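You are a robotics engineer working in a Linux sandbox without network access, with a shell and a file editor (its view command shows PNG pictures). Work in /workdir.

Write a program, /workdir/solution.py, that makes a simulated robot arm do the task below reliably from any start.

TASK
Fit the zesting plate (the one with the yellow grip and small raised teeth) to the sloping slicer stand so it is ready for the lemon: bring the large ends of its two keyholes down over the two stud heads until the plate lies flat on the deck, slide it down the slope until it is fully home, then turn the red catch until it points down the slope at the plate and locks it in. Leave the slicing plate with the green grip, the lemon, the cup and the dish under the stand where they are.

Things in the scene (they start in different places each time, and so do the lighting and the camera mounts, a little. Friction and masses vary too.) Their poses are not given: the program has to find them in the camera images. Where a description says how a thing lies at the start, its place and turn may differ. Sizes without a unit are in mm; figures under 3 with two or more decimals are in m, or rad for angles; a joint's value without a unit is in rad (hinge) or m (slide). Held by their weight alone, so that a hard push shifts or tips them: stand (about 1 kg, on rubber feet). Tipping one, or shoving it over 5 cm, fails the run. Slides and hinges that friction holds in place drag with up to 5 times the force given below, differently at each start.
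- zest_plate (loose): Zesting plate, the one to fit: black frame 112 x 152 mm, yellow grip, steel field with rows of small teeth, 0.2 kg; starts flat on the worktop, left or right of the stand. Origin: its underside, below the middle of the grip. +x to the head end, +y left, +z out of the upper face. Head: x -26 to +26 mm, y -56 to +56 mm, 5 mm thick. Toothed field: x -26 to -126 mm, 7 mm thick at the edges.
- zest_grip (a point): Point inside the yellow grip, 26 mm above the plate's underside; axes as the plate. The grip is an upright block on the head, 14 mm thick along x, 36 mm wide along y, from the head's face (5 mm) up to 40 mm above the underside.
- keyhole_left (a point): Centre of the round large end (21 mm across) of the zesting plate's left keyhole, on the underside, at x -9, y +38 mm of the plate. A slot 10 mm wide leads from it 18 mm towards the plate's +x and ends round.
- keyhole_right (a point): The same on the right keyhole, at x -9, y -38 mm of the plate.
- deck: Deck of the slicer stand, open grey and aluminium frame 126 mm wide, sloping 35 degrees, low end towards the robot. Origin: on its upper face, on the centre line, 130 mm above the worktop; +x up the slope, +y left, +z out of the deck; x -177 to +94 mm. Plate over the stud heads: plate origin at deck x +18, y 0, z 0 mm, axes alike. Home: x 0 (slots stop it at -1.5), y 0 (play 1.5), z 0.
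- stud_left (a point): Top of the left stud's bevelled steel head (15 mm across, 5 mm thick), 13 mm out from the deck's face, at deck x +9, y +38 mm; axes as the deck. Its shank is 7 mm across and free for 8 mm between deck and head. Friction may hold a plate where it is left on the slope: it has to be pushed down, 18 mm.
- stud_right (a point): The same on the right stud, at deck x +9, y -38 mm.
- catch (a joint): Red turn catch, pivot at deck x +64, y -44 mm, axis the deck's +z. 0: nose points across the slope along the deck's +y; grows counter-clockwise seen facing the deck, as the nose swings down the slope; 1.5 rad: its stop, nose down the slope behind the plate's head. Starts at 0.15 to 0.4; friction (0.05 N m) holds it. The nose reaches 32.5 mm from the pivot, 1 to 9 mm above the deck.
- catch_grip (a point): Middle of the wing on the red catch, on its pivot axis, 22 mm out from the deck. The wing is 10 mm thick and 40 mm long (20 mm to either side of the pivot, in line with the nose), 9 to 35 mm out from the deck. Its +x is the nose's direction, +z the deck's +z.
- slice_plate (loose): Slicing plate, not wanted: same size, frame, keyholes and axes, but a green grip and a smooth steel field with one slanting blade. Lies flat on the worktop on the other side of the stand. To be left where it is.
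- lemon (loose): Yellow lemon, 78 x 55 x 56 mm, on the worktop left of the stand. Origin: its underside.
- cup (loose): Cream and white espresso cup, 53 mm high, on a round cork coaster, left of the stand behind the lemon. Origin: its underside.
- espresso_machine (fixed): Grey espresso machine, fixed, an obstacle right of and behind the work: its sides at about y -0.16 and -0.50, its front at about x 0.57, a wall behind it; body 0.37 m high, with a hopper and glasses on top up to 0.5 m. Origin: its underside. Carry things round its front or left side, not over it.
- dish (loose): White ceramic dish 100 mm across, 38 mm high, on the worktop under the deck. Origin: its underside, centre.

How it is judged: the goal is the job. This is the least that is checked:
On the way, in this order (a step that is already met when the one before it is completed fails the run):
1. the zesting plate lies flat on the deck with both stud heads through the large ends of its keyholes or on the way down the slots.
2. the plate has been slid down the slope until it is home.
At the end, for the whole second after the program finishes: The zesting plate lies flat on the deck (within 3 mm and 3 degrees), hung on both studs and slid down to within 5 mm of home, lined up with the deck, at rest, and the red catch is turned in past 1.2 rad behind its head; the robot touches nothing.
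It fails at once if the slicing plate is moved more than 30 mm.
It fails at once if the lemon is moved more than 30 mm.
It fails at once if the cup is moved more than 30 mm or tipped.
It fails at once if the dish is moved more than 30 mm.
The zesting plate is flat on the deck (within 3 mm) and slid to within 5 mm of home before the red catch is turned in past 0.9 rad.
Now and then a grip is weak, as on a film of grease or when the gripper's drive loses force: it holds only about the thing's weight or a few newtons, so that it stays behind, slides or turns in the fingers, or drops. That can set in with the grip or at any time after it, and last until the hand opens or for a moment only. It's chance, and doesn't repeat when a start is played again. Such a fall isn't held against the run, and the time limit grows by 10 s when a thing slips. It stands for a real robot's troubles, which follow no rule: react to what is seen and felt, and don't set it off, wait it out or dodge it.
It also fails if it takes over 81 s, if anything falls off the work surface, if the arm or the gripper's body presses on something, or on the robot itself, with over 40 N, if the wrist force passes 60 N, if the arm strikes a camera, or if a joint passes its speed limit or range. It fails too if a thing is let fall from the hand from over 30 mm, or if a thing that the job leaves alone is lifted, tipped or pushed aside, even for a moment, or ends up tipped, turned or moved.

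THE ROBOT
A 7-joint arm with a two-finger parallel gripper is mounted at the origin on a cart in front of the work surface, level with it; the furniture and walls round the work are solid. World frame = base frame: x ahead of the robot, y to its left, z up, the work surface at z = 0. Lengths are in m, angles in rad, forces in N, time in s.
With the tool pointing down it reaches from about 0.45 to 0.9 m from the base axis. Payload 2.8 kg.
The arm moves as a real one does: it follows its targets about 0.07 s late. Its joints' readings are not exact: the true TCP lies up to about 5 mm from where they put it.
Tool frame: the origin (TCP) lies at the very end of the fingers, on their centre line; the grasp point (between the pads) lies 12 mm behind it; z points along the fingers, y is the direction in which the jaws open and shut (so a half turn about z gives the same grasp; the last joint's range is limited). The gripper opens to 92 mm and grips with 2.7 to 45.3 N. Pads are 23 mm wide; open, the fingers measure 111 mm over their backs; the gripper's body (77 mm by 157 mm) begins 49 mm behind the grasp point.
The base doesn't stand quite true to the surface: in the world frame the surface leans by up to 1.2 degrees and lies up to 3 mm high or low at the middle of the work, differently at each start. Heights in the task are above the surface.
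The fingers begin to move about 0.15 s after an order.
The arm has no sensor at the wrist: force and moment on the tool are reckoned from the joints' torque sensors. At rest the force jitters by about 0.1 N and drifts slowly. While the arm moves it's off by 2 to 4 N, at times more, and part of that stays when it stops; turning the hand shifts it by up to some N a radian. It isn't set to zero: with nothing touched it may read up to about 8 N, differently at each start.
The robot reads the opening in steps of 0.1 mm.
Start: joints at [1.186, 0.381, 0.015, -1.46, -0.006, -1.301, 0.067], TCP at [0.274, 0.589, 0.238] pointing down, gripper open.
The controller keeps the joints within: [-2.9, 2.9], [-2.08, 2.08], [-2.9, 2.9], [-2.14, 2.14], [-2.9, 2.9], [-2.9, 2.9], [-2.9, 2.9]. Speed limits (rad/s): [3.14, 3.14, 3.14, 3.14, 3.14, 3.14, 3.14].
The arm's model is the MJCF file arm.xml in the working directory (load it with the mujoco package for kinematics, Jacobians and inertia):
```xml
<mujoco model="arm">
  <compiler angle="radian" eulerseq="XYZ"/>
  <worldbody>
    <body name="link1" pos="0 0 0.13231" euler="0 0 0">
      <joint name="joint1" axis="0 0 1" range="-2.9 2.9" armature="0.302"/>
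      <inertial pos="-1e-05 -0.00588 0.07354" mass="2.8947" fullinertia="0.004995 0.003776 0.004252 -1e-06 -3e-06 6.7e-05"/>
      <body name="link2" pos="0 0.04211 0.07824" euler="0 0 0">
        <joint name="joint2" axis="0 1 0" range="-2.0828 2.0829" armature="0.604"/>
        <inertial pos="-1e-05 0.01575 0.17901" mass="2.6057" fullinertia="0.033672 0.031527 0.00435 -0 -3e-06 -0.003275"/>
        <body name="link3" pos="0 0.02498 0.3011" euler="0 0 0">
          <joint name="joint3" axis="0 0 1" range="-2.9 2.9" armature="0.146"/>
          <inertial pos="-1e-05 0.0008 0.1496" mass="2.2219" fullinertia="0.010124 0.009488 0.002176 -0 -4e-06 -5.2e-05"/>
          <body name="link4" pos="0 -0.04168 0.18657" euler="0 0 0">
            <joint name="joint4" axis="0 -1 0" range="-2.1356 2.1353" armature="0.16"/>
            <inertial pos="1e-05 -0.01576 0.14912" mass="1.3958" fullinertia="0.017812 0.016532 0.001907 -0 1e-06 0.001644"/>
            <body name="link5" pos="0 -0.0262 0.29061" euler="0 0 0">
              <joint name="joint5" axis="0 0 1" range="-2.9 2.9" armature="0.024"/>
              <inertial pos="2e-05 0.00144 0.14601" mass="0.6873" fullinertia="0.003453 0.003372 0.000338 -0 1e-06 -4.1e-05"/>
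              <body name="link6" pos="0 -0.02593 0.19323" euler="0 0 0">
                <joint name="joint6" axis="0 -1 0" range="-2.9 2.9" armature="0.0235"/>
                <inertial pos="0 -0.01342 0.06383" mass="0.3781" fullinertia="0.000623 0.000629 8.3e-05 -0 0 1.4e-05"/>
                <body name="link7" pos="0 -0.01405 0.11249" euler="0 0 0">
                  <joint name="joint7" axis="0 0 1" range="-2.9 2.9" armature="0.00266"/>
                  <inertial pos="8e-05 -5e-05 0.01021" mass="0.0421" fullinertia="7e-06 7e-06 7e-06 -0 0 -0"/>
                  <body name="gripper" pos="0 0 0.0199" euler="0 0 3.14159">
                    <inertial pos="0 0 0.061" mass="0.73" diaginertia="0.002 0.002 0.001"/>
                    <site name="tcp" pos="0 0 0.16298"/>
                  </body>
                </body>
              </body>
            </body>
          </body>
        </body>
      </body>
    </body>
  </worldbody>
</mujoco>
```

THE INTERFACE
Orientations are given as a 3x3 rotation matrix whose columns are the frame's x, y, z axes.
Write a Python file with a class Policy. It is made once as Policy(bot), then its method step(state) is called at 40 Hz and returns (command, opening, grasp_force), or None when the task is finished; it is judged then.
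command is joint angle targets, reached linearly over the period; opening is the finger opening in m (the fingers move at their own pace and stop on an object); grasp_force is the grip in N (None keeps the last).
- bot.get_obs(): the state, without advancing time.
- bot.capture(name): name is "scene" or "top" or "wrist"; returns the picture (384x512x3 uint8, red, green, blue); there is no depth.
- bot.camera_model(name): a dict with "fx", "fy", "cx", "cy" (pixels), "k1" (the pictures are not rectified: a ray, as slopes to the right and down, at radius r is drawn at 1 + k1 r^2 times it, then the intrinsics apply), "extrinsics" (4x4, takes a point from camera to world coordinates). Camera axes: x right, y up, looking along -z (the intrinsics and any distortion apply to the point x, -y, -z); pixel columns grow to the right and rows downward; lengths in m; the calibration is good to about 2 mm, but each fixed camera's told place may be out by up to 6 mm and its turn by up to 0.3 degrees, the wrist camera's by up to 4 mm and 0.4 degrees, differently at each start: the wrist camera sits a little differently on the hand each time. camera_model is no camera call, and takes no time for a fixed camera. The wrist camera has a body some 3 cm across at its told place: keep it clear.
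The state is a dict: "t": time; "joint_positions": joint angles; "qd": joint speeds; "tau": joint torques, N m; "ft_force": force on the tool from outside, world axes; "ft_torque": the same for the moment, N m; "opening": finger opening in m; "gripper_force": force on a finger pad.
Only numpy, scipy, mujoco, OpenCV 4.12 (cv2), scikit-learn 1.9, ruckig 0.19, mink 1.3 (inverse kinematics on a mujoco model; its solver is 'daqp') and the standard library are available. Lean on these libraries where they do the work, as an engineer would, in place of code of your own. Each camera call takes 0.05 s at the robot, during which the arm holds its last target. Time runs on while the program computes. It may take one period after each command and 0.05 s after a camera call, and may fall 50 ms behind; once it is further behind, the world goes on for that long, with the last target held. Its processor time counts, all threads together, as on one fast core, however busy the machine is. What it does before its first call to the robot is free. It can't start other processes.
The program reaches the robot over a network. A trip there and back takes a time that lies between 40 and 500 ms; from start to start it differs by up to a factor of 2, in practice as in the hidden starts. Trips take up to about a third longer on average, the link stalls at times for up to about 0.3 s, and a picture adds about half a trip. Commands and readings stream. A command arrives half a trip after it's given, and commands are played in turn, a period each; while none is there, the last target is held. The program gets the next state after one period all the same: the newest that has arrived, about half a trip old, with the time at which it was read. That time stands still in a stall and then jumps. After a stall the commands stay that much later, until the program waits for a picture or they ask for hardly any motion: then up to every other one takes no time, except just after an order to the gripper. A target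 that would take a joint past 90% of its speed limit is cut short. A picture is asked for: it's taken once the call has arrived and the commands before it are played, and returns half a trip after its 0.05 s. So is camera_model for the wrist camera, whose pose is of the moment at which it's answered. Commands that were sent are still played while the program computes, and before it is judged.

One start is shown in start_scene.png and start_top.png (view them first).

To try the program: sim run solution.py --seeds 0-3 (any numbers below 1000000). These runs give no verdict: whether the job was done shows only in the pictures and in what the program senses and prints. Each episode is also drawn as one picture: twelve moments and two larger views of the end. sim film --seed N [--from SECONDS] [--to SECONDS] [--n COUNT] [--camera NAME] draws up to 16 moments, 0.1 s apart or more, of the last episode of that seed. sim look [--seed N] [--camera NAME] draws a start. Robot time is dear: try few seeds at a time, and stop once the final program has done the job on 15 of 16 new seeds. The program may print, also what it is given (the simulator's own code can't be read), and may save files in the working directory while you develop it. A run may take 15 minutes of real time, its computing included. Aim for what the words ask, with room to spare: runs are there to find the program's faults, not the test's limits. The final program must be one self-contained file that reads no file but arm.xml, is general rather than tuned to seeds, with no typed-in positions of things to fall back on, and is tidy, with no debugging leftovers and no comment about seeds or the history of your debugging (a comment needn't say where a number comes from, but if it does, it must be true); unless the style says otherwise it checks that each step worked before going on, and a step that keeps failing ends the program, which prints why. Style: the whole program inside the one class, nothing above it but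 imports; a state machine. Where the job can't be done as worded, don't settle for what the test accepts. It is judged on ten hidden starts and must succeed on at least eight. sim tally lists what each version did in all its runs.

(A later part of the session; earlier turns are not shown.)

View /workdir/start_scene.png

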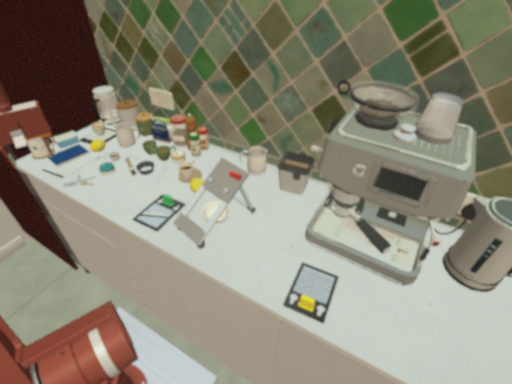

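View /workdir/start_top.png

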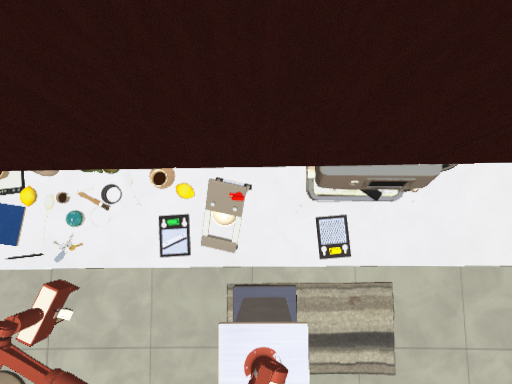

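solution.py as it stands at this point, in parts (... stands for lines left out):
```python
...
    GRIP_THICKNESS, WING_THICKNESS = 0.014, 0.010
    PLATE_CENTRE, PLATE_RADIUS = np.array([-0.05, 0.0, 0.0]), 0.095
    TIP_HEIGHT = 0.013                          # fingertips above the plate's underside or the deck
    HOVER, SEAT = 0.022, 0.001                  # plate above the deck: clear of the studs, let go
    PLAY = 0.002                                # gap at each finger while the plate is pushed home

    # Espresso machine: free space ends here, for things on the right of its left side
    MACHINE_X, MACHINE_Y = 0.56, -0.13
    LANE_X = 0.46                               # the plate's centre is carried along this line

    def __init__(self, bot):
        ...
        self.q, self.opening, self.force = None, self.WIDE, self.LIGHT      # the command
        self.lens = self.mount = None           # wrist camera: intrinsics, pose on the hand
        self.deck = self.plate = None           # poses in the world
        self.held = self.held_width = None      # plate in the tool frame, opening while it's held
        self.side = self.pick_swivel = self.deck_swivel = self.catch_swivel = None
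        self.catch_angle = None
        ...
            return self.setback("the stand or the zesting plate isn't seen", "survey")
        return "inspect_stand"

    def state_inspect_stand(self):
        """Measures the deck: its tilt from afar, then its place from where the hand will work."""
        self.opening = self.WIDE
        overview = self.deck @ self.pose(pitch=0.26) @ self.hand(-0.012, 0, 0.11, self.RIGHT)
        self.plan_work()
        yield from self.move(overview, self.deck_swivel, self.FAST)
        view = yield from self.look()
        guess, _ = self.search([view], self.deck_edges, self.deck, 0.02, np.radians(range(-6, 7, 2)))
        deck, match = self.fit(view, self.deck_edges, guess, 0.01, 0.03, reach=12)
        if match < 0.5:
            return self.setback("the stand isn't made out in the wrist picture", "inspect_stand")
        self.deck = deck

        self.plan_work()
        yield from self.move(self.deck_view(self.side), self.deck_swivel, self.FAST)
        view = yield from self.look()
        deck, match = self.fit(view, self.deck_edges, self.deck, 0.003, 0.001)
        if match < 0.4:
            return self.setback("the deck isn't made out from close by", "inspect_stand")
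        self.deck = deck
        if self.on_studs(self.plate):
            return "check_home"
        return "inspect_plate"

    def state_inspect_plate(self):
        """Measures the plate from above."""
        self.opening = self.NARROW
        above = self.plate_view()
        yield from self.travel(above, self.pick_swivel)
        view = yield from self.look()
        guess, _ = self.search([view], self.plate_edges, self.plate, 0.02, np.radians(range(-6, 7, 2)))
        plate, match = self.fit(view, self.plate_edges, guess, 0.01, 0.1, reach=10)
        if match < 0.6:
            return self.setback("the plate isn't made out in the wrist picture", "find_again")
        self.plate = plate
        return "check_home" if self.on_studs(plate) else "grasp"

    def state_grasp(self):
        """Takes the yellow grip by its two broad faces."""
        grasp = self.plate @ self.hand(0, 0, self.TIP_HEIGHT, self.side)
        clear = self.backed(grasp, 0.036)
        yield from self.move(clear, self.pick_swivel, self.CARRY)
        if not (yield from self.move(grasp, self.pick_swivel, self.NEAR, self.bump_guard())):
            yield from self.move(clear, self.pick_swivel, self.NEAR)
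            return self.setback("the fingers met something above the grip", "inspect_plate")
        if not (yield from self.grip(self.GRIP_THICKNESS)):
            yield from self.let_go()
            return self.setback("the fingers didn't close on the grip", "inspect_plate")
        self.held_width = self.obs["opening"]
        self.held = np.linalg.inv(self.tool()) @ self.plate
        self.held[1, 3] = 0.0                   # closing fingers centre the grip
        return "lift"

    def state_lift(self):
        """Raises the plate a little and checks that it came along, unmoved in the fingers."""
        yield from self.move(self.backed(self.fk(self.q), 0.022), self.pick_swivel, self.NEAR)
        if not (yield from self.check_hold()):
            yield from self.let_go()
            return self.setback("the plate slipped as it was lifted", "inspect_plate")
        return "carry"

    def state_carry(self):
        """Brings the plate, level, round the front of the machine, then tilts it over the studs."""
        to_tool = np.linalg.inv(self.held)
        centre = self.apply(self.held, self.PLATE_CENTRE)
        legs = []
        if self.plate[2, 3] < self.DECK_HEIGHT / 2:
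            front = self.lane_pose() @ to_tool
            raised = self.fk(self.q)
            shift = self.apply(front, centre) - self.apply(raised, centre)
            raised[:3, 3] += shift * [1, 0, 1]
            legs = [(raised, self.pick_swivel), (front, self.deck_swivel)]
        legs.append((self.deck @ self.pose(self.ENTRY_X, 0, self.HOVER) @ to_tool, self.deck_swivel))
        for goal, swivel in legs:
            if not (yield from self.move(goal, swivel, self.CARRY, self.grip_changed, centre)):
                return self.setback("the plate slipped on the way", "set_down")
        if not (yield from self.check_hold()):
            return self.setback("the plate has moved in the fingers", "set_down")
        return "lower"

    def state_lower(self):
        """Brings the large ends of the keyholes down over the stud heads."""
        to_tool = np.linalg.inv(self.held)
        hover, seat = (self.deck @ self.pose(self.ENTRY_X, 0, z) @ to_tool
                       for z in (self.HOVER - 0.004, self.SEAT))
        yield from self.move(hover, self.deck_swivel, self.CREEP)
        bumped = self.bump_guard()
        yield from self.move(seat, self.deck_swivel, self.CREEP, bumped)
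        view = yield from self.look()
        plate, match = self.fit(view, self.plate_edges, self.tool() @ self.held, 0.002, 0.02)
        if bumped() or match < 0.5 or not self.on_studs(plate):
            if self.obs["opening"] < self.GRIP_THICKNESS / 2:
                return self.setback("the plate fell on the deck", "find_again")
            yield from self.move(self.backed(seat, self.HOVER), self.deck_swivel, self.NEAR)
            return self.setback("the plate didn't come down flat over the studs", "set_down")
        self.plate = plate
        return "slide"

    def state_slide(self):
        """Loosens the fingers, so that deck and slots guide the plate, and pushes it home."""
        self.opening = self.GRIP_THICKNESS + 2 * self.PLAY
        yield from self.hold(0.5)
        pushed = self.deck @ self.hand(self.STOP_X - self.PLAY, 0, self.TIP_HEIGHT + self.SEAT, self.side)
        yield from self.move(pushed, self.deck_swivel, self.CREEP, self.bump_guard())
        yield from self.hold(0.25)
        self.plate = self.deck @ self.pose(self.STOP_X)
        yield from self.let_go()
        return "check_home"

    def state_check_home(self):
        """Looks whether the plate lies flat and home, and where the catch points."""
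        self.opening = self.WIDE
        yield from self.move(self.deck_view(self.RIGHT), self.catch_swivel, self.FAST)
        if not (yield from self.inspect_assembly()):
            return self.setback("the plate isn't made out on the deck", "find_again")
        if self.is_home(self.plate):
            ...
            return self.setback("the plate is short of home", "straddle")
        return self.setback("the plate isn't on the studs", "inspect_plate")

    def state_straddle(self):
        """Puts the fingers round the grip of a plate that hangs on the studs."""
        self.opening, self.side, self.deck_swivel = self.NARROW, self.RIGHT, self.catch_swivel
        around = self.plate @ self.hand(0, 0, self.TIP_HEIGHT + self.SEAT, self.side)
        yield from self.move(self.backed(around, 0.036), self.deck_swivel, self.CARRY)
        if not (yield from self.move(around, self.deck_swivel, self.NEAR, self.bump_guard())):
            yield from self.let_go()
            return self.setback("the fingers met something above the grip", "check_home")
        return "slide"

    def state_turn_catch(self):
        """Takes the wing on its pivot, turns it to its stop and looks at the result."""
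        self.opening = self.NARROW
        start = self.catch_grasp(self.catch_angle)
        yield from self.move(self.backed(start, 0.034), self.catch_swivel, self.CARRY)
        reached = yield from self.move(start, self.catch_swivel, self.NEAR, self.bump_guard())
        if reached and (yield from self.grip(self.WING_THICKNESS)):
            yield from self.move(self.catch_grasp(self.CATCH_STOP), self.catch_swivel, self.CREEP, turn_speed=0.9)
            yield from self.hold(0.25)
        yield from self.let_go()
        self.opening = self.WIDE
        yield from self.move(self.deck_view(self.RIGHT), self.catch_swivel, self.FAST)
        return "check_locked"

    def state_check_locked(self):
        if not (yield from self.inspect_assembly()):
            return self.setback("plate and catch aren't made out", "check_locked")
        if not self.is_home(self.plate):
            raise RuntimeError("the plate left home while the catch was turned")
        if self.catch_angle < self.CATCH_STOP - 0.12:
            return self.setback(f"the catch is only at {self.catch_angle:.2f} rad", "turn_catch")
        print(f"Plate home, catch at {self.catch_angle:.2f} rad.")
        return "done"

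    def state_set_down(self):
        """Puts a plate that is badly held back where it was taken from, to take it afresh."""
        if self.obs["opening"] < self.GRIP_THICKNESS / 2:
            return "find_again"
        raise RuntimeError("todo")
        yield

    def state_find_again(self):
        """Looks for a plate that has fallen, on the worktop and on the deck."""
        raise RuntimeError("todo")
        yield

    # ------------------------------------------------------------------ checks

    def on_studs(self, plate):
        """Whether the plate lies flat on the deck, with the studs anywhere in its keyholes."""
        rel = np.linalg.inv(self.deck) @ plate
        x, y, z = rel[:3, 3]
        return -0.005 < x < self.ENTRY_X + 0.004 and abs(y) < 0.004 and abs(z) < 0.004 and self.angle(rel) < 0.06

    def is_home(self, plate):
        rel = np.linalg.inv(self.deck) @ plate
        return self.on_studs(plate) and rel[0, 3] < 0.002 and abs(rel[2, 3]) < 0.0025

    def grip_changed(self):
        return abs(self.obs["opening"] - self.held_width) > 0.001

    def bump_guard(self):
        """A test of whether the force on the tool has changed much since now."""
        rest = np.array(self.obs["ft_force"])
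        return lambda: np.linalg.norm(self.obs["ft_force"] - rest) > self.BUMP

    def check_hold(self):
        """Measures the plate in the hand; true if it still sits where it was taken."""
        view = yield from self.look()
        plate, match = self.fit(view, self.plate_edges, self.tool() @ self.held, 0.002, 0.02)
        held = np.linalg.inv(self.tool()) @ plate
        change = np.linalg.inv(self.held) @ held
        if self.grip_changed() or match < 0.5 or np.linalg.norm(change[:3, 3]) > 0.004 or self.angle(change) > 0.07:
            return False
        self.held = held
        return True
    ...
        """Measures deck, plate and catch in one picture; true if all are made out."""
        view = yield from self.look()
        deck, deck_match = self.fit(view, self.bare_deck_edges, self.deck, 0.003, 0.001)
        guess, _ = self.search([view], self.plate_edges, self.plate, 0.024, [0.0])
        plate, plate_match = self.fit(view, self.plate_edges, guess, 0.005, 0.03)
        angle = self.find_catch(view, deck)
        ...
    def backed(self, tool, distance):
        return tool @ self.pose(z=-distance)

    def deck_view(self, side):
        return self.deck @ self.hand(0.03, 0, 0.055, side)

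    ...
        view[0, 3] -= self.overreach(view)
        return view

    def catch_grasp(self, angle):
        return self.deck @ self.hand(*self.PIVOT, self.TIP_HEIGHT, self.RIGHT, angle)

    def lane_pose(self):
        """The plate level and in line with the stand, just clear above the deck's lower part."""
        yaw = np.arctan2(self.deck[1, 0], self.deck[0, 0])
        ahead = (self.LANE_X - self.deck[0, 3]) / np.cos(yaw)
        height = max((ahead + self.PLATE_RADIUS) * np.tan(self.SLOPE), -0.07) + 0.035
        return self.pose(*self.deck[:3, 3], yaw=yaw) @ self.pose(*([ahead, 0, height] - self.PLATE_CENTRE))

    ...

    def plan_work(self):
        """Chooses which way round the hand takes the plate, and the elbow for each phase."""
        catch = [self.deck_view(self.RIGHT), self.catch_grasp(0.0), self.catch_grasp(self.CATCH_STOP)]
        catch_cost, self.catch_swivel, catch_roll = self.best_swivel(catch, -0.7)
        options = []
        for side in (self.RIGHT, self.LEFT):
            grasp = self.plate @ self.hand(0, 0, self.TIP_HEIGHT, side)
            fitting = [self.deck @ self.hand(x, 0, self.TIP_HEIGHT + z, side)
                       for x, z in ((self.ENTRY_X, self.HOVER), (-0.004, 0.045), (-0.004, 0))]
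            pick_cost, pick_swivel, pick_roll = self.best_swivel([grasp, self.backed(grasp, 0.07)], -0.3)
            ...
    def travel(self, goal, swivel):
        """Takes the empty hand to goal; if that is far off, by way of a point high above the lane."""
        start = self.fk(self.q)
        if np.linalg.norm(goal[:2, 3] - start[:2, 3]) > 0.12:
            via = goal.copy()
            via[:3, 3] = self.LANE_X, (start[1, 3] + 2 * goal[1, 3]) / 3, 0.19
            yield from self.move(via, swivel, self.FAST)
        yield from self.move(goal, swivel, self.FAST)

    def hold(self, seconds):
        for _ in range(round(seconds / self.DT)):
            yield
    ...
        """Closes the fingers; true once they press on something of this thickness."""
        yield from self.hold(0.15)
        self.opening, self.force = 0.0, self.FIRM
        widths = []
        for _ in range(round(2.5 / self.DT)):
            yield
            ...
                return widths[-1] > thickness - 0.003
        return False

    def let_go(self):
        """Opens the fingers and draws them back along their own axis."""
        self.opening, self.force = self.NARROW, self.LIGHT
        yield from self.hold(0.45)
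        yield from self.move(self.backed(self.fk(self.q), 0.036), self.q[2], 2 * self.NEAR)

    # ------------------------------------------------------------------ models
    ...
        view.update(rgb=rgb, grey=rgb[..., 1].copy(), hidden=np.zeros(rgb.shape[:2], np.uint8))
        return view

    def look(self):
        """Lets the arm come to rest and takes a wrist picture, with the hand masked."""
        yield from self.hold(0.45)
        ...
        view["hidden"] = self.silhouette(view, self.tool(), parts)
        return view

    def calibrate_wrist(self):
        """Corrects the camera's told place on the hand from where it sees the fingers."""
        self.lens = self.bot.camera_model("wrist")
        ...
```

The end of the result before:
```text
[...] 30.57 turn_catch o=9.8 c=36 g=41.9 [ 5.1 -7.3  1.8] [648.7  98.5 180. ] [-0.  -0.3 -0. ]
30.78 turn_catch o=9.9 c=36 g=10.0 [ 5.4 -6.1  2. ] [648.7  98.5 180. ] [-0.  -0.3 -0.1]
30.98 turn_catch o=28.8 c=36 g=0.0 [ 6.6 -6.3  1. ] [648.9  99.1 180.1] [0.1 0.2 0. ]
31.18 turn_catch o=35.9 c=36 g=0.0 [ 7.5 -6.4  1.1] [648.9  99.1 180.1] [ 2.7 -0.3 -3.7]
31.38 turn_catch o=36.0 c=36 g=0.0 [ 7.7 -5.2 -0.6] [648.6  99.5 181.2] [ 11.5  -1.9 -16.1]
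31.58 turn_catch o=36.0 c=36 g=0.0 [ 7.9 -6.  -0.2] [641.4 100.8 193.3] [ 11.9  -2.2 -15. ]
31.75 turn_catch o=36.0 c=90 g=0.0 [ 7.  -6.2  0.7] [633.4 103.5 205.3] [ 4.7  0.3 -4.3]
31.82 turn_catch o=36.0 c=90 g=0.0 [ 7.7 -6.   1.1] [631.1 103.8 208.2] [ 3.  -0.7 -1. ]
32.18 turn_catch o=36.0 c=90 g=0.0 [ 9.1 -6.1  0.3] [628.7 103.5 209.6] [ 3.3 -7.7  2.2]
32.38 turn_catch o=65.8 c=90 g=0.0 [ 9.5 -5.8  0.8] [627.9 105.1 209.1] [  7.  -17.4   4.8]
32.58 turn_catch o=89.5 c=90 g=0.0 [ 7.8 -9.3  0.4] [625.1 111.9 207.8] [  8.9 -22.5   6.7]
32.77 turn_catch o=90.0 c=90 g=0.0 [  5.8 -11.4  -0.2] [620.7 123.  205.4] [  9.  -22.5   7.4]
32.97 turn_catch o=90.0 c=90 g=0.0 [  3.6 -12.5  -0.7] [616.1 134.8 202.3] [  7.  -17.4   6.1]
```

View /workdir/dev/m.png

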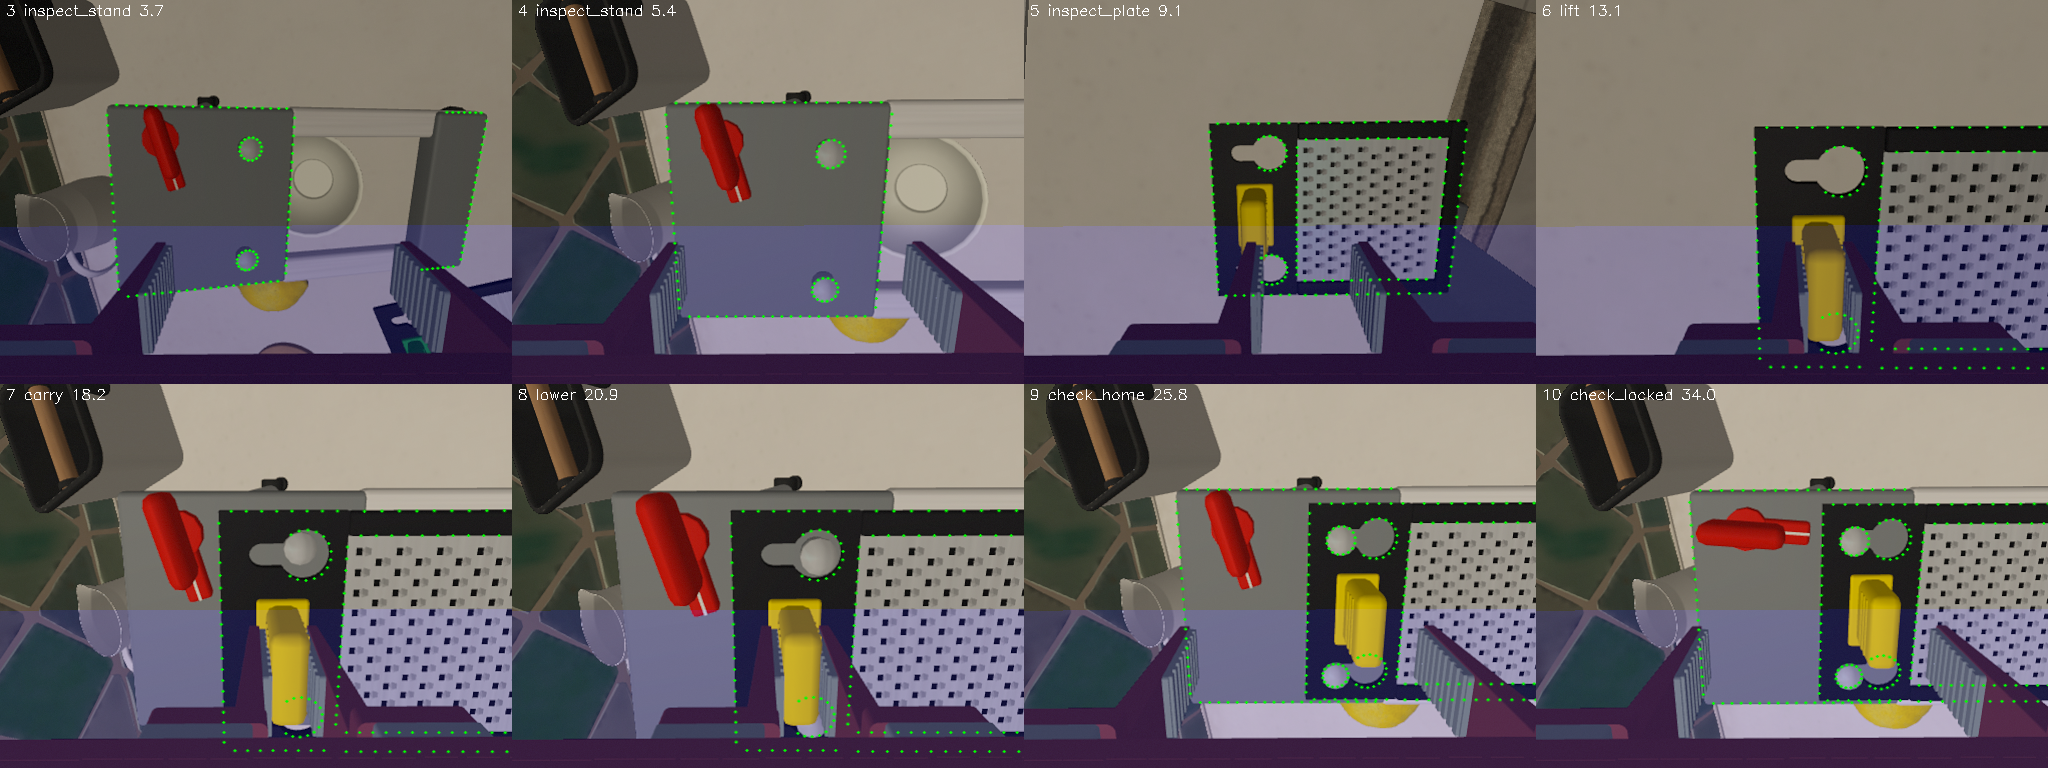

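```bash
cd /workdir; python - <<'E'
s=open('solution.py').read()
def rep(a,b):
    global s
    assert s.count(a)==1,a
    s=s.replace(a,b)
def between(a,b,new):
    global s
    i=s.index(a);j=s.index(b,i);s=s[:i]+new+s[j:]
rep("LANE_X = 0.46 ","LANE_X = 0.43 ")
rep("HOVER, SEAT = 0.022, 0.001 ","HOVER, SEAT = 0.024, 0.001 ")
rep('''        self.held = self.held_width''','''        self.rest = None                        # where the plate last lay on the worktop
        self.held = self.held_width''')
between("    def state_inspect_stand","    def state_check_home",'''    def state_inspect_stand(self):
        """Measures the deck: its tilt from afar, then its place from where the hand will work."""
        self.opening = self.WIDE
        self.plan_work()
        overview = self.deck @ self.pose(pitch=0.26) @ self.hand(-0.012, 0, 0.11, self.RIGHT)
        yield from self.travel(overview, self.catch_swivel)
        view = yield from self.look(ignore=self.plate)
        guess, _ = self.search([view], self.deck_edges, self.deck, 0.02, np.radians(range(-6, 7, 2)))
        deck, match = self.fit(view, self.deck_edges, guess, 0.01, 0.03, reach=12)
        if match < 0.5:
            return self.setback("the stand isn't made out in the wrist picture", "inspect_stand")
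        self.deck = deck

        self.plan_work()
        yield from self.move(self.deck_view(), self.catch_swivel, self.FAST)
        view = yield from self.look(ignore=self.plate)
        deck, match = self.fit(view, self.deck_edges, self.deck, 0.003, 0.001)
        if match < 0.4:
            return self.setback("the deck isn't made out from close by", "inspect_stand")
        self.deck = deck
        return "inspect_plate"

    def state_inspect_plate(self):
        """Measures the plate from above."""
        self.opening = self.NARROW
        self.plan_work()
        yield from self.travel(self.plate_view(self.side), self.pick_swivel)
        view = yield from self.look()
        guess, _ = self.search([view], self.plate_edges, self.plate, 0.024, np.radians(range(-12, 13, 2)),
                               axes=self.plate)
        plate, match = self.fit(view, self.plate_edges, guess, 0.01, 0.1, reach=10)
        if match < 0.6:
            return self.setback("the plate isn't made out in the wrist picture", "find_again")
        self.plate = plate
        if self.on_worktop(plate) or self.rest is None:
            self.rest = plate
        return "check_home" if self.on_studs(plate) else "grasp"

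    def state_grasp(self):
        """Takes the yellow grip by its two broad faces."""
        grasp = self.plate @ self.hand(0, 0, self.TIP_HEIGHT, self.side)
        if not (yield from self.reach_round(grasp, self.pick_swivel)):
            yield from self.let_go()
            return self.setback("the fingers met something above the grip", "inspect_plate")
        if not (yield from self.grip(self.GRIP_THICKNESS)):
            yield from self.let_go()
            return self.setback("the fingers didn't close firmly on the grip", "inspect_plate")
        self.held_width = self.obs["opening"]
        self.held = np.linalg.inv(self.tool()) @ self.plate
        self.held[1, 3] = 0.0                   # closing fingers centre the grip
        return "lift"

    def state_lift(self):
        """Raises the plate a little and checks that it came along, unmoved in the fingers."""
        grasp = self.fk(self.q)
        free = yield from self.move(self.backed(grasp, 0.022), self.pick_swivel, self.NEAR, self.bump_guard())
        if free and (yield from self.check_hold(0.0025, 0.04)) and self.grip_is_firm():
            return "carry"
        yield from self.put_down(grasp)
        return self.setback("the plate didn't come up firmly held", "inspect_plate")

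    def state_carry(self):
        """Brings the plate, level, round the front of the espresso machine to the stand."""
        front = self.lane_pose() @ np.linalg.inv(self.held)
        legs = [(front, self.deck_swivel)]
        if self.plate[2, 3] < self.DECK_HEIGHT / 2:
            legs.insert(0, (self.in_lane(self.fk(self.q), front[2, 3]), self.pick_swivel))
        for goal, swivel in legs:
            if not (yield from self.carry_to(goal, swivel, self.grip_changed)):
                return self.setback("the plate slipped on the way", "set_down")
        if not (yield from self.check_hold(0.004, 0.07)):
            return self.setback("the plate has moved in the fingers", "set_down")
        return "hover"

    def state_hover(self):
        """Tilts the plate to the slope, with its keyholes just above the studs."""
        arrived = yield from self.carry_to(self.over_studs(self.HOVER), self.deck_swivel, self.grip_changed)
        if not (arrived and (yield from self.check_hold(0.005, 0.09))):
            return self.setback("the plate slipped over the deck", "set_down")
        return "lower"

    def state_lower(self):
        """Brings the large ends of the keyholes down over the stud heads."""
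        yield from self.move(self.over_studs(self.HOVER - 0.004), self.deck_swivel, self.CREEP)
        bumped = self.bump_guard()
        yield from self.move(self.over_studs(self.SEAT), self.deck_swivel, self.CREEP, bumped)
        view = yield from self.look()
        plate, match = self.fit(view, self.plate_edges, self.tool() @ self.held, 0.002, 0.02)
        if match < 0.5:
            plate, match = self.fit(view, self.plate_edges, self.deck @ self.pose(self.ENTRY_X), 0.003, 0.02, reach=12)
        if not bumped() and match > 0.5 and self.on_studs(plate):
            self.plate = plate
            return "slide"
        yield from self.put_down(self.fk(self.q))
        self.plate = self.deck @ self.pose(self.ENTRY_X)
        return self.setback("the plate didn't come down flat over the studs", "check_home")

    def state_slide(self):
        """Loosens the fingers, so that deck and slots guide the plate, and pushes it home."""
        self.opening = self.GRIP_THICKNESS + 2 * self.PLAY
        yield from self.hold(0.5)
        pushed = self.fk(self.q)
        along = self.apply(np.linalg.inv(self.deck), self.apply(pushed, np.array([0, 0, -0.012])))[0]
        pushed[:3, 3] += (self.STOP_X - self.PLAY - along) * self.deck[:3, 0]
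        yield from self.move(pushed, self.q[2], self.CREEP, self.bump_guard())
        yield from self.hold(0.25)
        self.plate = self.deck @ self.pose(self.STOP_X)
        yield from self.let_go()
        return "check_home"

''')
rep('''        yield from self.move(self.deck_view(self.RIGHT), self.catch_swivel, self.FAST)
        if not (yield from self.inspect_assembly()):''','''        yield from self.move(self.deck_view(), self.catch_swivel, self.FAST)
        if not (yield from self.inspect_assembly()):''')
between("    def state_straddle","    def state_check_locked",'''    def state_straddle(self):
        """Puts the fingers round the grip of a plate that hangs on the studs."""
        around = self.plate @ self.hand(0, 0, self.TIP_HEIGHT + self.SEAT, self.RIGHT)
        if not (yield from self.reach_round(around, self.catch_swivel)):
            yield from self.let_go()
            return self.setback("the fingers met something above the grip", "check_home")
        return "slide"

    def state_turn_catch(self):
        """Takes the wing on its pivot and turns it to its stop."""
        reached = yield from self.reach_round(self.catch_grasp(self.catch_angle), self.catch_swivel)
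        if reached and (yield from self.grip(self.WING_THICKNESS)):
            yield from self.move(self.catch_grasp(self.CATCH_STOP), self.catch_swivel, self.CREEP, turn_speed=0.9)
            yield from self.hold(0.25)
        yield from self.let_go()
        return "check_locked"

''')
rep('''    def state_check_locked(self):
''','''    def state_check_locked(self):
        """Looks, with the hand clear, whether the catch stands behind the plate's head."""
        self.opening = self.WIDE
        yield from self.move(self.deck_view(), self.catch_swivel, self.FAST)
''')
between("    def state_set_down","    # ------------------------------------------------------------------ checks",'''    def state_set_down(self):
        """Takes a plate that is badly held back to where it lay, to take it afresh."""
        yield from self.hold(0.3)
        grasp = self.rest @ self.hand(0, 0, self.TIP_HEIGHT, self.side)
        _, swivel, _ = self.best_swivel([grasp, self.backed(grasp, 0.06)], -0.3)
        now = self.fk(self.q)
        height = max(now[2, 3], self.lane_pose()[2, 3] + 0.04)
        legs = [(self.backed(grasp, 0.06), swivel)]
        if abs(now[1, 3] - grasp[1, 3]) > 0.04:
            legs[:0] = [(self.in_lane(now, height), self.q[2]), (self.in_lane(grasp, height), swivel)]
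        for goal, swivel in legs:
            if not (yield from self.carry_to(goal, swivel, self.hand_is_empty)):
                return self.setback("the plate has fallen", "find_again")
        yield from self.put_down(grasp)
        self.plate = self.rest
        return "inspect_stand"

    def state_find_again(self):
        """Looks from high up for a plate that has fallen, on the worktop and on the deck."""
        self.opening = self.WIDE
        yield from self.hold(0.3)
        yield from self.move(self.pose(z=0.05) @ self.fk(self.q), self.q[2], self.CARRY)
        across = self.fk(self.q)[1, 3]
        vantage = self.pose(self.LANE_X, across, 0.27, yaw=np.arctan2(across, self.LANE_X), roll=np.pi)
        yield from self.move(vantage, -0.5, self.FAST)
        planes = [np.eye(4), self.deck]
        plate = self.find_plate([(yield from self.look())], planes)
        if plate is None:
            plate = self.find_plate([self.picture("scene"), self.picture("top")], planes)
        if plate is None:
            return self.setback("the zesting plate isn't seen lying anywhere", "find_again")
        self.plate = plate
        return "inspect_stand"

''')
rep('''    def is_home(self''','''    def on_worktop(self, plate):
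        return plate[2, 3] < 0.015 and plate[2, 2] > np.cos(0.06)

    def is_home(self''')
rep('''    def bump_guard(self''','''    def grip_is_firm(self):
        return self.obs["gripper_force"] > self.FIRM / 2

    def hand_is_empty(self):
        return self.obs["opening"] < self.GRIP_THICKNESS / 2

    def bump_guard(self''')
rep('''    def check_hold(self):
        """Measures the plate in the hand; true if it still sits where it was taken."""''','''    def check_hold(self, max_shift, max_turn):
        """Measures the plate in the hand; true if it has hardly moved since it was last measured."""''')
rep('''        if self.grip_changed() or match < 0.5 or np.linalg.norm(change[:3, 3]) > 0.004 or self.angle(change) > 0.07:
''','''        moved = np.linalg.norm(change[:3, 3]) > max_shift or self.angle(change) > max_turn
        if moved or match < 0.6 or self.grip_changed():
''')
rep("self.plate, 0.024, [0.0])","self.plate, 0.028, [0.0], axes=deck)")
between("    def deck_view","    def catch_grasp",'''    def levelled(self, pose, share=1.0):
        """The pose turned on the spot by a share of its tilt, so that its z axis is nearer plumb."""
        tilt = Rotation.align_vectors([0, 0, np.sign(pose[2, 2])], pose[:3, 2])[0].as_rotvec()
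        turned = self.delta(np.r_[0, 0, 0, share * tilt]) @ pose
        turned[:3, 3] = pose[:3, 3]
        return turned

    def deck_view(self):
        return self.deck @ self.hand(0.03, 0, 0.055, self.RIGHT)

    def plate_view(self, side):
        view = self.levelled(self.plate, 0.5) @ self.hand(-0.025, 0, 0.085, side)
        view[0, 3] -= self.overreach(view)
        return view

    def over_studs(self, height):
        """Tool pose that holds the plate at this height over the deck, keyholes over the studs."""
        return self.deck @ self.pose(self.ENTRY_X, 0, height) @ np.linalg.inv(self.held)

    def in_lane(self, tool, height):
        """A tool pose made plumb and moved to this height, with the held plate's centre over the lane."""
        tool = self.levelled(tool)
        tool[0, 3] += self.LANE_X - self.apply(tool @ self.held, self.PLATE_CENTRE)[0]
        tool[2, 3] = height
        return tool

''')
rep("-0.07) + 0.035","-0.06) + 0.04")
rep('''        catch = [self.deck_view(self.RIGHT), self.catch_grasp(0.0), self.catch_grasp(self.CATCH_STOP)]
''','''        catch = [self.deck_view(), *self.fitting_poses(self.RIGHT)]
        for angle in (0.1, self.CATCH_STOP):
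            catch += [self.catch_grasp(angle), self.backed(self.catch_grasp(angle), self.CLEARANCE)]
''')
between("            fitting = [self.deck","            turning =",'''            picking = [grasp, self.backed(grasp, self.CLEARANCE), self.plate_view(side)]
            pick_cost, pick_swivel, pick_roll = self.best_swivel(picking, -0.3)
            deck_cost, deck_swivel, deck_roll = self.best_swivel(self.fitting_poses(side), self.catch_swivel)
''')
rep('''    def lane_pose(self''','''    def fitting_poses(self, side):
        """The corners of the space in which the hand works on the deck."""
        return [self.deck @ self.hand(x, 0, self.TIP_HEIGHT + z, side)
                for x in (self.ENTRY_X, self.STOP_X - self.PLAY) for z in (0, self.CLEARANCE)]

    def lane_pose(self''')
rep('''    HOVER, SEAT''','''    CLEARANCE = 0.036                           # this much further back, they clear grip and wing
    HOVER, SEAT''')
rep('''        if np.linalg.norm(goal[:2, 3] - start[:2, 3]) > 0.12:
            via = goal.copy()
            via[:3, 3] = self.LANE_X, (start[1, 3] + 2 * goal[1, 3]) / 3, 0.19
''','''        behind_lane = start[0, 3] < self.LANE_X - 0.1 and start[2, 3] > 0.2
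        if abs(goal[1, 3] - start[1, 3]) > 0.12 and not behind_lane:
            via = self.levelled(goal)
            via[:3, 3] = self.LANE_X + 0.02, np.average([start[1, 3], goal[1, 3]], weights=[goal[2, 3], start[2, 3]]), 0.2
''')
rep('''    def hold(self''','''    def carry_to(self, goal, swivel, guard):
        """Moves the held plate, turning it about its own centre."""
        return (yield from self.move(goal, swivel, self.CARRY, guard, self.apply(self.held, self.PLATE_CENTRE)))

    def reach_round(self, grasp, swivel):
        """Brings the parted fingers down along their axis to a grasp; false if they bump on the way."""
        self.opening = self.NARROW
        yield from self.move(self.backed(grasp, self.CLEARANCE), swivel, self.CARRY)
        return (yield from self.move(grasp, swivel, self.NEAR, self.bump_guard()))

    def put_down(self, grasp):
        """Lowers the plate in a light grip, in which it can settle however it hangs, and lets go."""
        self.force = self.LIGHT
        if not self.hand_is_empty():
            yield from self.move(self.backed(grasp, 0.002), self.q[2], 2 * self.CREEP, self.bump_guard())
        yield from self.let_go()

    def hold(self''')
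between("        widths = []","    def let_go",'''        firm_for = 0
        for _ in range(round(2.0 / self.DT)):
            yield
            firm_for = firm_for + 1 if self.grip_is_firm() else 0
            if firm_for > 4:
                return abs(self.obs["opening"] - thickness) < 0.003
        return False

''')
rep("self.backed(self.fk(self.q), 0.036)","self.backed(self.fk(self.q), self.CLEARANCE)")
between("    def look(self","    def calibrate_wrist",'''    def look(self, ignore=None):
        """Lets the arm come to rest and takes a wrist picture; masks the hand, and a plate at `ignore`."""
        yield from self.hold(0.6)
        view = self.picture("wrist")
        half = self.obs["opening"] * 500
        parts = [self.box((-40, 5), (-80, 80), (-61,))]
        for side in (1, -1):
            parts.append(self.box((-13, 13), side * (half + np.array([-2, 11])), (2, -61)))
            parts.append(self.box((-13, 13), side * (half + np.array([5, 55])), (-61,)))
        view["hidden"] = self.silhouette(view, self.tool(), parts)
        if ignore is not None:
            view["hidden"] |= self.silhouette(view, ignore, [self.box((-131, 31), (-60, 60), (0, 10))])
        return view

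''')
open('solution.py','w').write(s)
E
cat > dev/dry.py <<'E'
# kinematic dry run: perfect perception, random layouts; checks reach, joint speed and clearance to the machine
import sys;sys.path.insert(0,'.')
from solution import *
class Dry(Policy):
    def calibrate_wrist(s):return True
    def picture(s,n):return None
    def look(s,ignore=None):
        yield from s.hold(.8)
    def find_stand(s,v):return s.D
    def find_plate(s,v,p):return s.P
    def search(s,v,e,g,*a,**k):return g,1
    def fit(s,v,e,g,*a,**k):return g,1
    def find_catch(s,v,d):return 1.5 if s.state=='check_locked' else .3
    def check_hold(s,*a):
        yield from s.hold(.8)
        if s.fail==s.state: s.fail=None;return False
        return True
    def grip(s,t):
        yield from s.hold(.8);return True
rng=np.random.default_rng(int(sys.argv[1]));import io,contextlib
for i in range(60):
    p=Dry(None);u=rng.uniform
    d=(u(.545,.67),u(.02,.17),u(-.3,.3));side=rng.choice([-1,1]);yaw=rng.choice([0,-90,180,90])+u(-25,25)
    pl=(u(.41,.5),u(.3,.42) if side>0 else u(-.36,-.26))
    p.D=p.pose(d[0],d[1],.13,yaw=d[2],pitch=-p.SLOPE+u(-.02,.02));p.P=p.pose(*pl,0,yaw=np.radians(yaw));p.fail=f=rng.choice([None,'hover','carry'])
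    q=np.array([1.186,0.381,0.015,-1.46,-0.006,-1.301,0.067]);n=0;vm=0;ov=(0,'');o=io.StringIO()
    with contextlib.redirect_stdout(o):
      while r:=p.step(dict(t=n*.025,joint_positions=q,opening=.014,gripper_force=42,ft_force=np.zeros(3))):
        vm=max(vm,np.abs(r[0]-q).max()/.025);q=r[0];n+=1
        if n%4==0:ov=max(ov,(round(float(p.overreach(p.fk(q))),3),p.state))
    if p.state!='done' or ov[0]>.012 or vm>2.1 or n>2200:print(np.round(d,2),np.round(pl,2),round(yaw),f,p.side,n*.025,round(vm,2),ov,o.getvalue().splitlines()[-1])
E
for i in 1 2 3; do OMP_NUM_THREADS=1 python dev/dry.py $i > dev/dry$i.txt 2>&1 & done; wait; cat dev/dry?.txt
```

```text
[ 0.61  0.16 -0.21] [0.45 0.4 ] 81 hover -1 56.825 1.99 (0.0, 'turn_catch') Plate home, catch at 1.50 rad.
[ 0.61  0.06 -0.2 ] [0.42 0.37] -89 carry -1 63.475 2.0 (0.0, 'turn_catch') Plate home, catch at 1.50 rad.
[0.58 0.15 0.01] [0.42 0.4 ] 193 hover -1 61.875 2.0 (0.0, 'turn_catch') Plate home, catch at 1.50 rad.
[0.64 0.05 0.18] [ 0.49 -0.27] -21 None -1 33.075 1.97 (0.022, 'inspect_plate') Plate home, catch at 1.50 rad.
[0.58 0.02 0.09] [ 0.44 -0.34] -73 carry -1 61.725 1.96 (0.009, 'inspect_plate') Plate home, catch at 1.50 rad.
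[ 0.65  0.16 -0.21] [ 0.45 -0.3 ] -70 hover -1 60.300000000000004 1.99 (0.0, 'turn_catch') Plate home, catch at 1.50 rad.
[0.66 0.14 0.23] [0.48 0.33] -13 hover -1 56.175000000000004 1.97 (0.0, 'turn_catch') Plate home, catch at 1.50 rad.
[ 0.55  0.14 -0.2 ] [ 0.47 -0.34] -99 hover -1 5.075 1.19 (0.0, 'inspect_stand') Gave up in state 'inspect_plate': no path within the joint limits
[ 0.58  0.08 -0.24] [ 0.48 -0.29] -96 hover -1 5.375 1.01 (0.0, 'inspect_stand') Gave up in state 'inspect_plate': no path within the joint limits
[0.65 0.11 0.19] [ 0.43 -0.26] -88 None -1 4.325 1.46 (0.0, 'inspect_stand') Gave up in state 'inspect_plate': no path within the joint limits
[0.55 0.06 0.16] [ 0.44 -0.32] -19 carry -1 64.0 1.97 (0.005, 'set_down') Plate home, catch at 1.50 rad.
[ 0.58  0.07 -0.11] [ 0.48 -0.28] 114 hover -1 64.95 1.99 (0.0, 'turn_catch') Plate home, catch at 1.50 rad.
[0.62 0.16 0.11] [ 0.45 -0.34] 159 carry -1 60.900000000000006 2.0 (0.0, 'turn_catch') Plate home, catch at 1.50 rad.
[0.64 0.06 0.16] [0.5  0.35] 72 hover -1 58.1 1.96 (0.0, 'turn_catch') Plate home, catch at 1.50 rad.
[0.65 0.04 0.14] [0.43 0.4 ] -5 carry -1 56.5 1.97 (0.0, 'turn_catch') Plate home, catch at 1.50 rad.
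[0.64 0.07 0.08] [0.46 0.3 ] -96 hover -1 64.97500000000001 2.0 (0.0, 'turn_catch') Plate home, catch at 1.50 rad.
[0.65 0.13 0.06] [ 0.43 -0.35] -76 hover -1 59.35 1.98 (0.028, 'inspect_stand') Plate home, catch at 1.50 rad.
[0.66 0.04 0.01] [0.43 0.32] 11 hover -1 56.900000000000006 1.97 (0.0, 'turn_catch') Plate home, catch at 1.50 rad.
[ 0.57  0.1  -0.03] [ 0.48 -0.29] 113 carry -1 63.225 1.99 (0.001, 'inspect_stand') Plate home, catch at 1.50 rad.
[ 0.66  0.02 -0.23] [0.46 0.33] -110 carry -1 62.975 2.0 (0.0, 'turn_catch') Plate home, catch at 1.50 rad.
[0.56 0.13 0.09] [ 0.45 -0.29] -23 hover -1 66.97500000000001 1.99 (0.005, 'set_down') Plate home, catch at 1.50 rad.
[ 0.59  0.02 -0.25] [ 0.45 -0.27] -4 hover -1 63.300000000000004 2.0 (0.005, 'inspect_plate') Plate home, catch at 1.50 rad.
[ 0.65  0.03 -0.24] [ 0.44 -0.35] 193 carry -1 63.550000000000004 2.0 (0.035, 'inspect_stand') Plate home, catch at 1.50 rad.
[ 0.59  0.15 -0.05] [0.47 0.31] 21 carry -1 56.95 2.0 (0.0, 'turn_catch') Plate home, catch at 1.50 rad.
[ 0.63  0.04 -0.29] [ 0.47 -0.27] 23 carry -1 56.0 1.99 (0.014, 'inspect_plate') Plate home, catch at 1.50 rad.
[ 0.55  0.04 -0.13] [0.45 0.35] -87 hover -1 69.375 2.0 (0.0, 'turn_catch') Plate home, catch at 1.50 rad.
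[0.67 0.09 0.2 ] [0.46 0.37] -6 hover -1 58.475 1.97 (0.0, 'turn_catch') Plate home, catch at 1.50 rad.
[ 0.55  0.07 -0.26] [ 0.42 -0.35] 157 carry -1 67.10000000000001 1.99 (0.0, 'turn_catch') Plate home, catch at 1.50 rad.
[ 0.65  0.06 -0.13] [0.42 0.4 ] -78 carry -1 63.95 2.0 (0.0, 'turn_catch') Plate home, catch at 1.50 rad.
[ 0.57  0.11 -0.18] [0.46 0.36] 0 carry -1 59.325 1.99 (0.0, 'turn_catch') Plate home, catch at 1.50 rad.
[0.64 0.06 0.25] [ 0.43 -0.31] -100 hover -1 4.55 1.27 (0.0, 'inspect_stand') Gave up in state 'inspect_plate': no path within the joint limits
[ 0.57  0.09 -0.04] [0.47 0.32] -6 hover -1 64.47500000000001 1.99 (0.0, 'turn_catch') Plate home, catch at 1.50 rad.
[ 0.61  0.08 -0.23] [ 0.48 -0.32] 100 hover -1 61.025000000000006 2.0 (0.007, 'set_down') Plate home, catch at 1.50 rad.
[ 0.67  0.05 -0.01] [0.43 0.31] 186 hover -1 61.075 2.0 (0.0, 'turn_catch') Plate home, catch at 1.50 rad.
[0.62 0.08 0.29] [0.48 0.36] -100 carry -1 62.125 2.0 (0.0, 'turn_catch') Plate home, catch at 1.50 rad.
[0.6  0.07 0.28] [0.41 0.31] 6 carry -1 57.400000000000006 1.95 (0.0, 'turn_catch') Plate home, catch at 1.50 rad.
[ 0.64  0.15 -0.27] [0.45 0.38] -93 carry 1 56.1 2.0 (0.0, 'turn_catch') Plate home, catch at 1.50 rad.
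[0.62 0.04 0.13] [ 0.49 -0.27] 176 None -1 35.15 2.0 (0.014, 'lift') Plate home, catch at 1.50 rad.
[0.66 0.04 0.15] [ 0.46 -0.27] -97 None -1 4.55 1.31 (0.0, 'inspect_stand') Gave up in state 'inspect_plate': no path within the joint limits
[ 0.66  0.03 -0.07] [0.45 0.33] -70 hover -1 4.425 1.53 (0.0, 'inspect_stand') Gave up in state 'inspect_plate': no path within the joint limits
[0.58 0.06 0.19] [ 0.48 -0.34] 5 hover -1 65.5 1.98 (0.004, 'inspect_plate') Plate home, catch at 1.50 rad.
[ 0.63  0.1  -0.21] [ 0.45 -0.3 ] 188 hover -1 66.05 2.0 (0.005, 'inspect_stand') Plate home, catch at 1.50 rad.
[ 0.63  0.08 -0.19] [ 0.49 -0.28] -89 carry -1 56.625 2.0 (0.002, 'inspect_stand') Plate home, catch at 1.50 rad.
[ 0.61  0.12 -0.1 ] [0.42 0.3 ] 76 hover -1 55.550000000000004 2.0 (0.0, 'turn_catch') Plate home, catch at 1.50 rad.
[0.6  0.15 0.2 ] [ 0.46 -0.28] -66 hover -1 59.650000000000006 1.96 (0.0, 'turn_catch') Plate home, catch at 1.50 rad.
[0.57 0.05 0.06] [ 0.48 -0.35] -24 None -1 37.275 1.98 (0.013, 'lift') Plate home, catch at 1.50 rad.
[0.61 0.11 0.  ] [ 0.46 -0.3 ] 103 hover -1 61.150000000000006 2.0 (0.0, 'turn_catch') Plate home, catch at 1.50 rad.
[0.62 0.06 0.25] [ 0.43 -0.3 ] 68 carry -1 55.800000000000004 1.96 (0.013, 'inspect_stand') Plate home, catch at 1.50 rad.
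[0.57 0.09 0.1 ] [ 0.48 -0.35] 108 carry -1 63.85 1.98 (0.001, 'set_down') Plate home, catch at 1.50 rad.
[ 0.62  0.03 -0.15] [ 0.45 -0.28] 174 carry -1 61.6 2.0 (0.003, 'inspect_stand') Plate home, catch at 1.50 rad.
[0.64 0.08 0.28] [0.41 0.41] -67 hover -1 66.22500000000001 2.0 (0.0, 'turn_catch') Plate home, catch at 1.50 rad.
[0.63 0.05 0.03] [0.41 0.41] -110 hover -1 64.25 2.0 (0.0, 'turn_catch') Plate home, catch at 1.50 rad.
[0.58 0.09 0.19] [ 0.49 -0.34] 203 None -1 37.15 2.0 (0.023, 'lift') Plate home, catch at 1.50 rad.
[ 0.59  0.12 -0.25] [0.47 0.38] -86 carry 1 56.325 2.0 (0.0, 'turn_catch') Plate home, catch at 1.50 rad.
[0.56 0.08 0.04] [ 0.48 -0.26] 11 carry -1 63.75 1.98 (0.004, 'set_down') Plate home, catch at 1.50 rad.
[ 0.55  0.12 -0.13] [0.43 0.36] 20 hover -1 63.75 2.0 (0.0, 'turn_catch') Plate home, catch at 1.50 rad.
[0.61 0.08 0.1 ] [0.47 0.33] 83 hover -1 56.900000000000006 1.97 (0.0, 'turn_catch') Plate home, catch at 1.50 rad.
[0.6  0.06 0.14] [0.44 0.32] -11 hover -1 59.875 1.95 (0.0, 'turn_catch') Plate home, catch at 1.50 rad.
[0.58 0.03 0.15] [ 0.43 -0.36] 188 hover -1 66.825 2.0 (0.007, 'inspect_stand') Plate home, catch at 1.50 rad.
[ 0.65  0.12 -0.07] [ 0.46 -0.27] 11 hover -1 58.725 2.0 (0.004, 'set_down') Plate home, catch at 1.50 rad.
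[0.61 0.12 0.03] [ 0.47 -0.3 ] -92 carry -1 4.25 1.78 (0.0, 'inspect_stand') Gave up in state 'inspect_plate': no path within the joint limits
[ 0.66  0.14 -0.22] [ 0.48 -0.33] -69 carry -1 57.35 1.99 (0.016, 'inspect_stand') Plate home, catch at 1.50 rad.
[ 0.58  0.03 -0.02] [0.47 0.4 ] 103 hover -1 65.10000000000001 1.98 (0.0, 'turn_catch') Plate home, catch at 1.50 rad.
[ 0.66  0.15 -0.15] [0.46 0.34] 85 hover -1 55.325 2.0 (0.0, 'turn_catch') Plate home, catch at 1.50 rad.
[0.56 0.05 0.2 ] [0.41 0.38] -102 carry -1 65.025 2.0 (0.0, 'turn_catch') Plate home, catch at 1.50 rad.
[0.57 0.13 0.2 ] [0.45 0.31] 102 carry -1 59.925000000000004 1.97 (0.0, 'turn_catch') Plate home, catch at 1.50 rad.
[ 0.55  0.03 -0.05] [0.49 0.32] -2 carry -1 64.75 1.98 (0.0, 'turn_catch') Plate home, catch at 1.50 rad.
[0.55 0.08 0.12] [0.48 0.34] -11 carry -1 64.45 1.97 (0.0, 'turn_catch') Plate home, catch at 1.50 rad.
[0.56 0.06 0.18] [0.45 0.36] 160 carry -1 64.55 1.97 (0.0, 'turn_catch') Plate home, catch at 1.50 rad.
[0.56 0.08 0.01] [0.48 0.41] -86 hover -1 68.825 2.0 (0.0, 'turn_catch') Plate home, catch at 1.50 rad.
[ 0.6   0.14 -0.28] [0.42 0.38] -96 carry 1 56.225 2.0 (0.0, 'turn_catch') Plate home, catch at 1.50 rad.
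[0.65 0.08 0.16] [0.49 0.35] -110 carry -1 61.75 1.99 (0.0, 'turn_catch') Plate home, catch at 1.50 rad.
[ 0.56  0.12 -0.12] [0.46 0.35] 79 carry -1 59.5 2.0 (0.0, 'turn_catch') Plate home, catch at 1.50 rad.
[0.57 0.13 0.15] [ 0.43 -0.27] -69 hover -1 65.825 1.98 (0.0, 'turn_catch') Plate home, catch at 1.50 rad.
[0.57 0.05 0.22] [ 0.45 -0.28] -100 None -1 6.15 1.06 (0.0, 'inspect_stand') Gave up in state 'inspect_plate': no path within the joint limits
[ 0.59  0.07 -0.09] [0.46 0.41] -110 hover -1 65.275 2.0 (0.0, 'turn_catch') Plate home, catch at 1.50 rad.
[0.64 0.16 0.21] [0.48 0.33] 196 carry -1 58.475 1.99 (0.0, 'turn_catch') Plate home, catch at 1.50 rad.
[ 0.58  0.11 -0.11] [ 0.42 -0.32] 184 hover -1 67.175 2.0 (0.0, 'turn_catch') Plate home, catch at 1.50 rad.
[ 0.63  0.03 -0.2 ] [ 0.47 -0.33] 175 carry -1 62.300000000000004 2.0 (0.019, 'inspect_stand') Plate home, catch at 1.50 rad.
[ 0.58  0.04 -0.13] [0.46 0.41] -104 hover -1 67.525 2.0 (0.0, 'turn_catch') Plate home, catch at 1.50 rad.
[0.6  0.12 0.23] [0.46 0.41] 72 carry -1 57.300000000000004 1.95 (0.0, 'turn_catch') Plate home, catch at 1.50 rad.
[0.57 0.14 0.26] [0.42 0.35] -115 hover -1 64.97500000000001 2.0 (0.0, 'turn_catch') Plate home, catch at 1.50 rad.
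[ 0.57  0.12 -0.06] [ 0.44 -0.32] -80 hover -1 64.47500000000001 2.0 (0.0, 'turn_catch') Plate home, catch at 1.50 rad.
[ 0.64  0.1  -0.2 ] [ 0.46 -0.26] 19 hover -1 59.1 1.99 (0.005, 'set_down') Plate home, catch at 1.50 rad.
[0.59 0.14 0.11] [ 0.49 -0.29] 188 None -1 36.025 2.0 (0.013, 'lift') Plate home, catch at 1.50 rad.
[0.63 0.07 0.1 ] [0.45 0.3 ] 14 hover -1 56.2 1.97 (0.0, 'turn_catch') Plate home, catch at 1.50 rad.
[0.65 0.12 0.09] [ 0.47 -0.35] -97 carry -1 4.275 1.56 (0.0, 'inspect_stand') Gave up in state 'inspect_plate': no path within the joint limits
[0.57 0.09 0.1 ] [ 0.48 -0.32] 156 hover -1 67.825 1.99 (0.011, 'set_down') Plate home, catch at 1.50 rad.
[ 0.58  0.15 -0.17] [0.47 0.41] 73 hover -1 56.5 1.99 (0.0, 'turn_catch') Plate home, catch at 1.50 rad.
[0.63 0.07 0.09] [0.46 0.34] 190 hover -1 61.050000000000004 2.0 (0.0, 'turn_catch') Plate home, catch at 1.50 rad.
[ 0.66  0.05 -0.21] [ 0.5  -0.34] 18 hover -1 59.150000000000006 2.0 (0.039, 'inspect_plate') Plate home, catch at 1.50 rad.
[0.66 0.09 0.07] [0.46 0.41] 165 hover -1 59.525000000000006 2.0 (0.0, 'turn_catch') Plate home, catch at 1.50 rad.
[0.66 0.03 0.26] [ 0.41 -0.32] 191 None -1 34.800000000000004 2.0 (0.031, 'inspect_plate') Plate home, catch at 1.50 rad.
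[ 0.62  0.14 -0.21] [ 0.41 -0.28] -84 carry -1 57.1 1.99 (0.0, 'turn_catch') Plate home, catch at 1.50 rad.
[ 0.66  0.13 -0.12] [ 0.43 -0.3 ] -109 None -1 4.25 1.82 (0.0, 'inspect_stand') Gave up in state 'inspect_plate': no path within the joint limits
[ 0.62  0.13 -0.26] [0.45 0.36] 113 hover -1 58.6 2.0 (0.0, 'turn_catch') Plate home, catch at 1.50 rad.
[0.57 0.1  0.24] [0.43 0.41] -74 hover -1 67.2 2.0 (0.0, 'turn_catch') Plate home, catch at 1.50 rad.
[ 0.57  0.13 -0.12] [ 0.48 -0.36] -21 carry -1 63.075 2.0 (0.009, 'set_down') Plate home, catch at 1.50 rad.
[ 0.67  0.1  -0.25] [ 0.48 -0.3 ] 5 hover -1 59.150000000000006 2.0 (0.02, 'inspect_stand') Plate home, catch at 1.50 rad.
[0.59 0.07 0.28] [0.42 0.36] 76 hover -1 58.925000000000004 1.95 (0.0, 'turn_catch') Plate home, catch at 1.50 rad.
[ 0.56  0.14 -0.08] [0.43 0.31] -92 carry -1 64.375 2.01 (0.0, 'turn_catch') Plate home, catch at 1.50 rad.
[ 0.59  0.08 -0.14] [0.44 0.36] 10 carry -1 59.7 2.0 (0.0, 'turn_catch') Plate home, catch at 1.50 rad.
[0.55 0.05 0.17] [0.46 0.39] -18 carry -1 64.5 1.96 (0.0, 'turn_catch') Plate home, catch at 1.50 rad.
[0.61 0.16 0.12] [ 0.42 -0.31] -83 carry -1 56.825 1.98 (0.0, 'turn_catch') Plate home, catch at 1.50 rad.
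[0.59 0.08 0.12] [ 0.44 -0.35] 71 carry -1 60.75 1.96 (0.006, 'inspect_stand') Plate home, catch at 1.50 rad.
```

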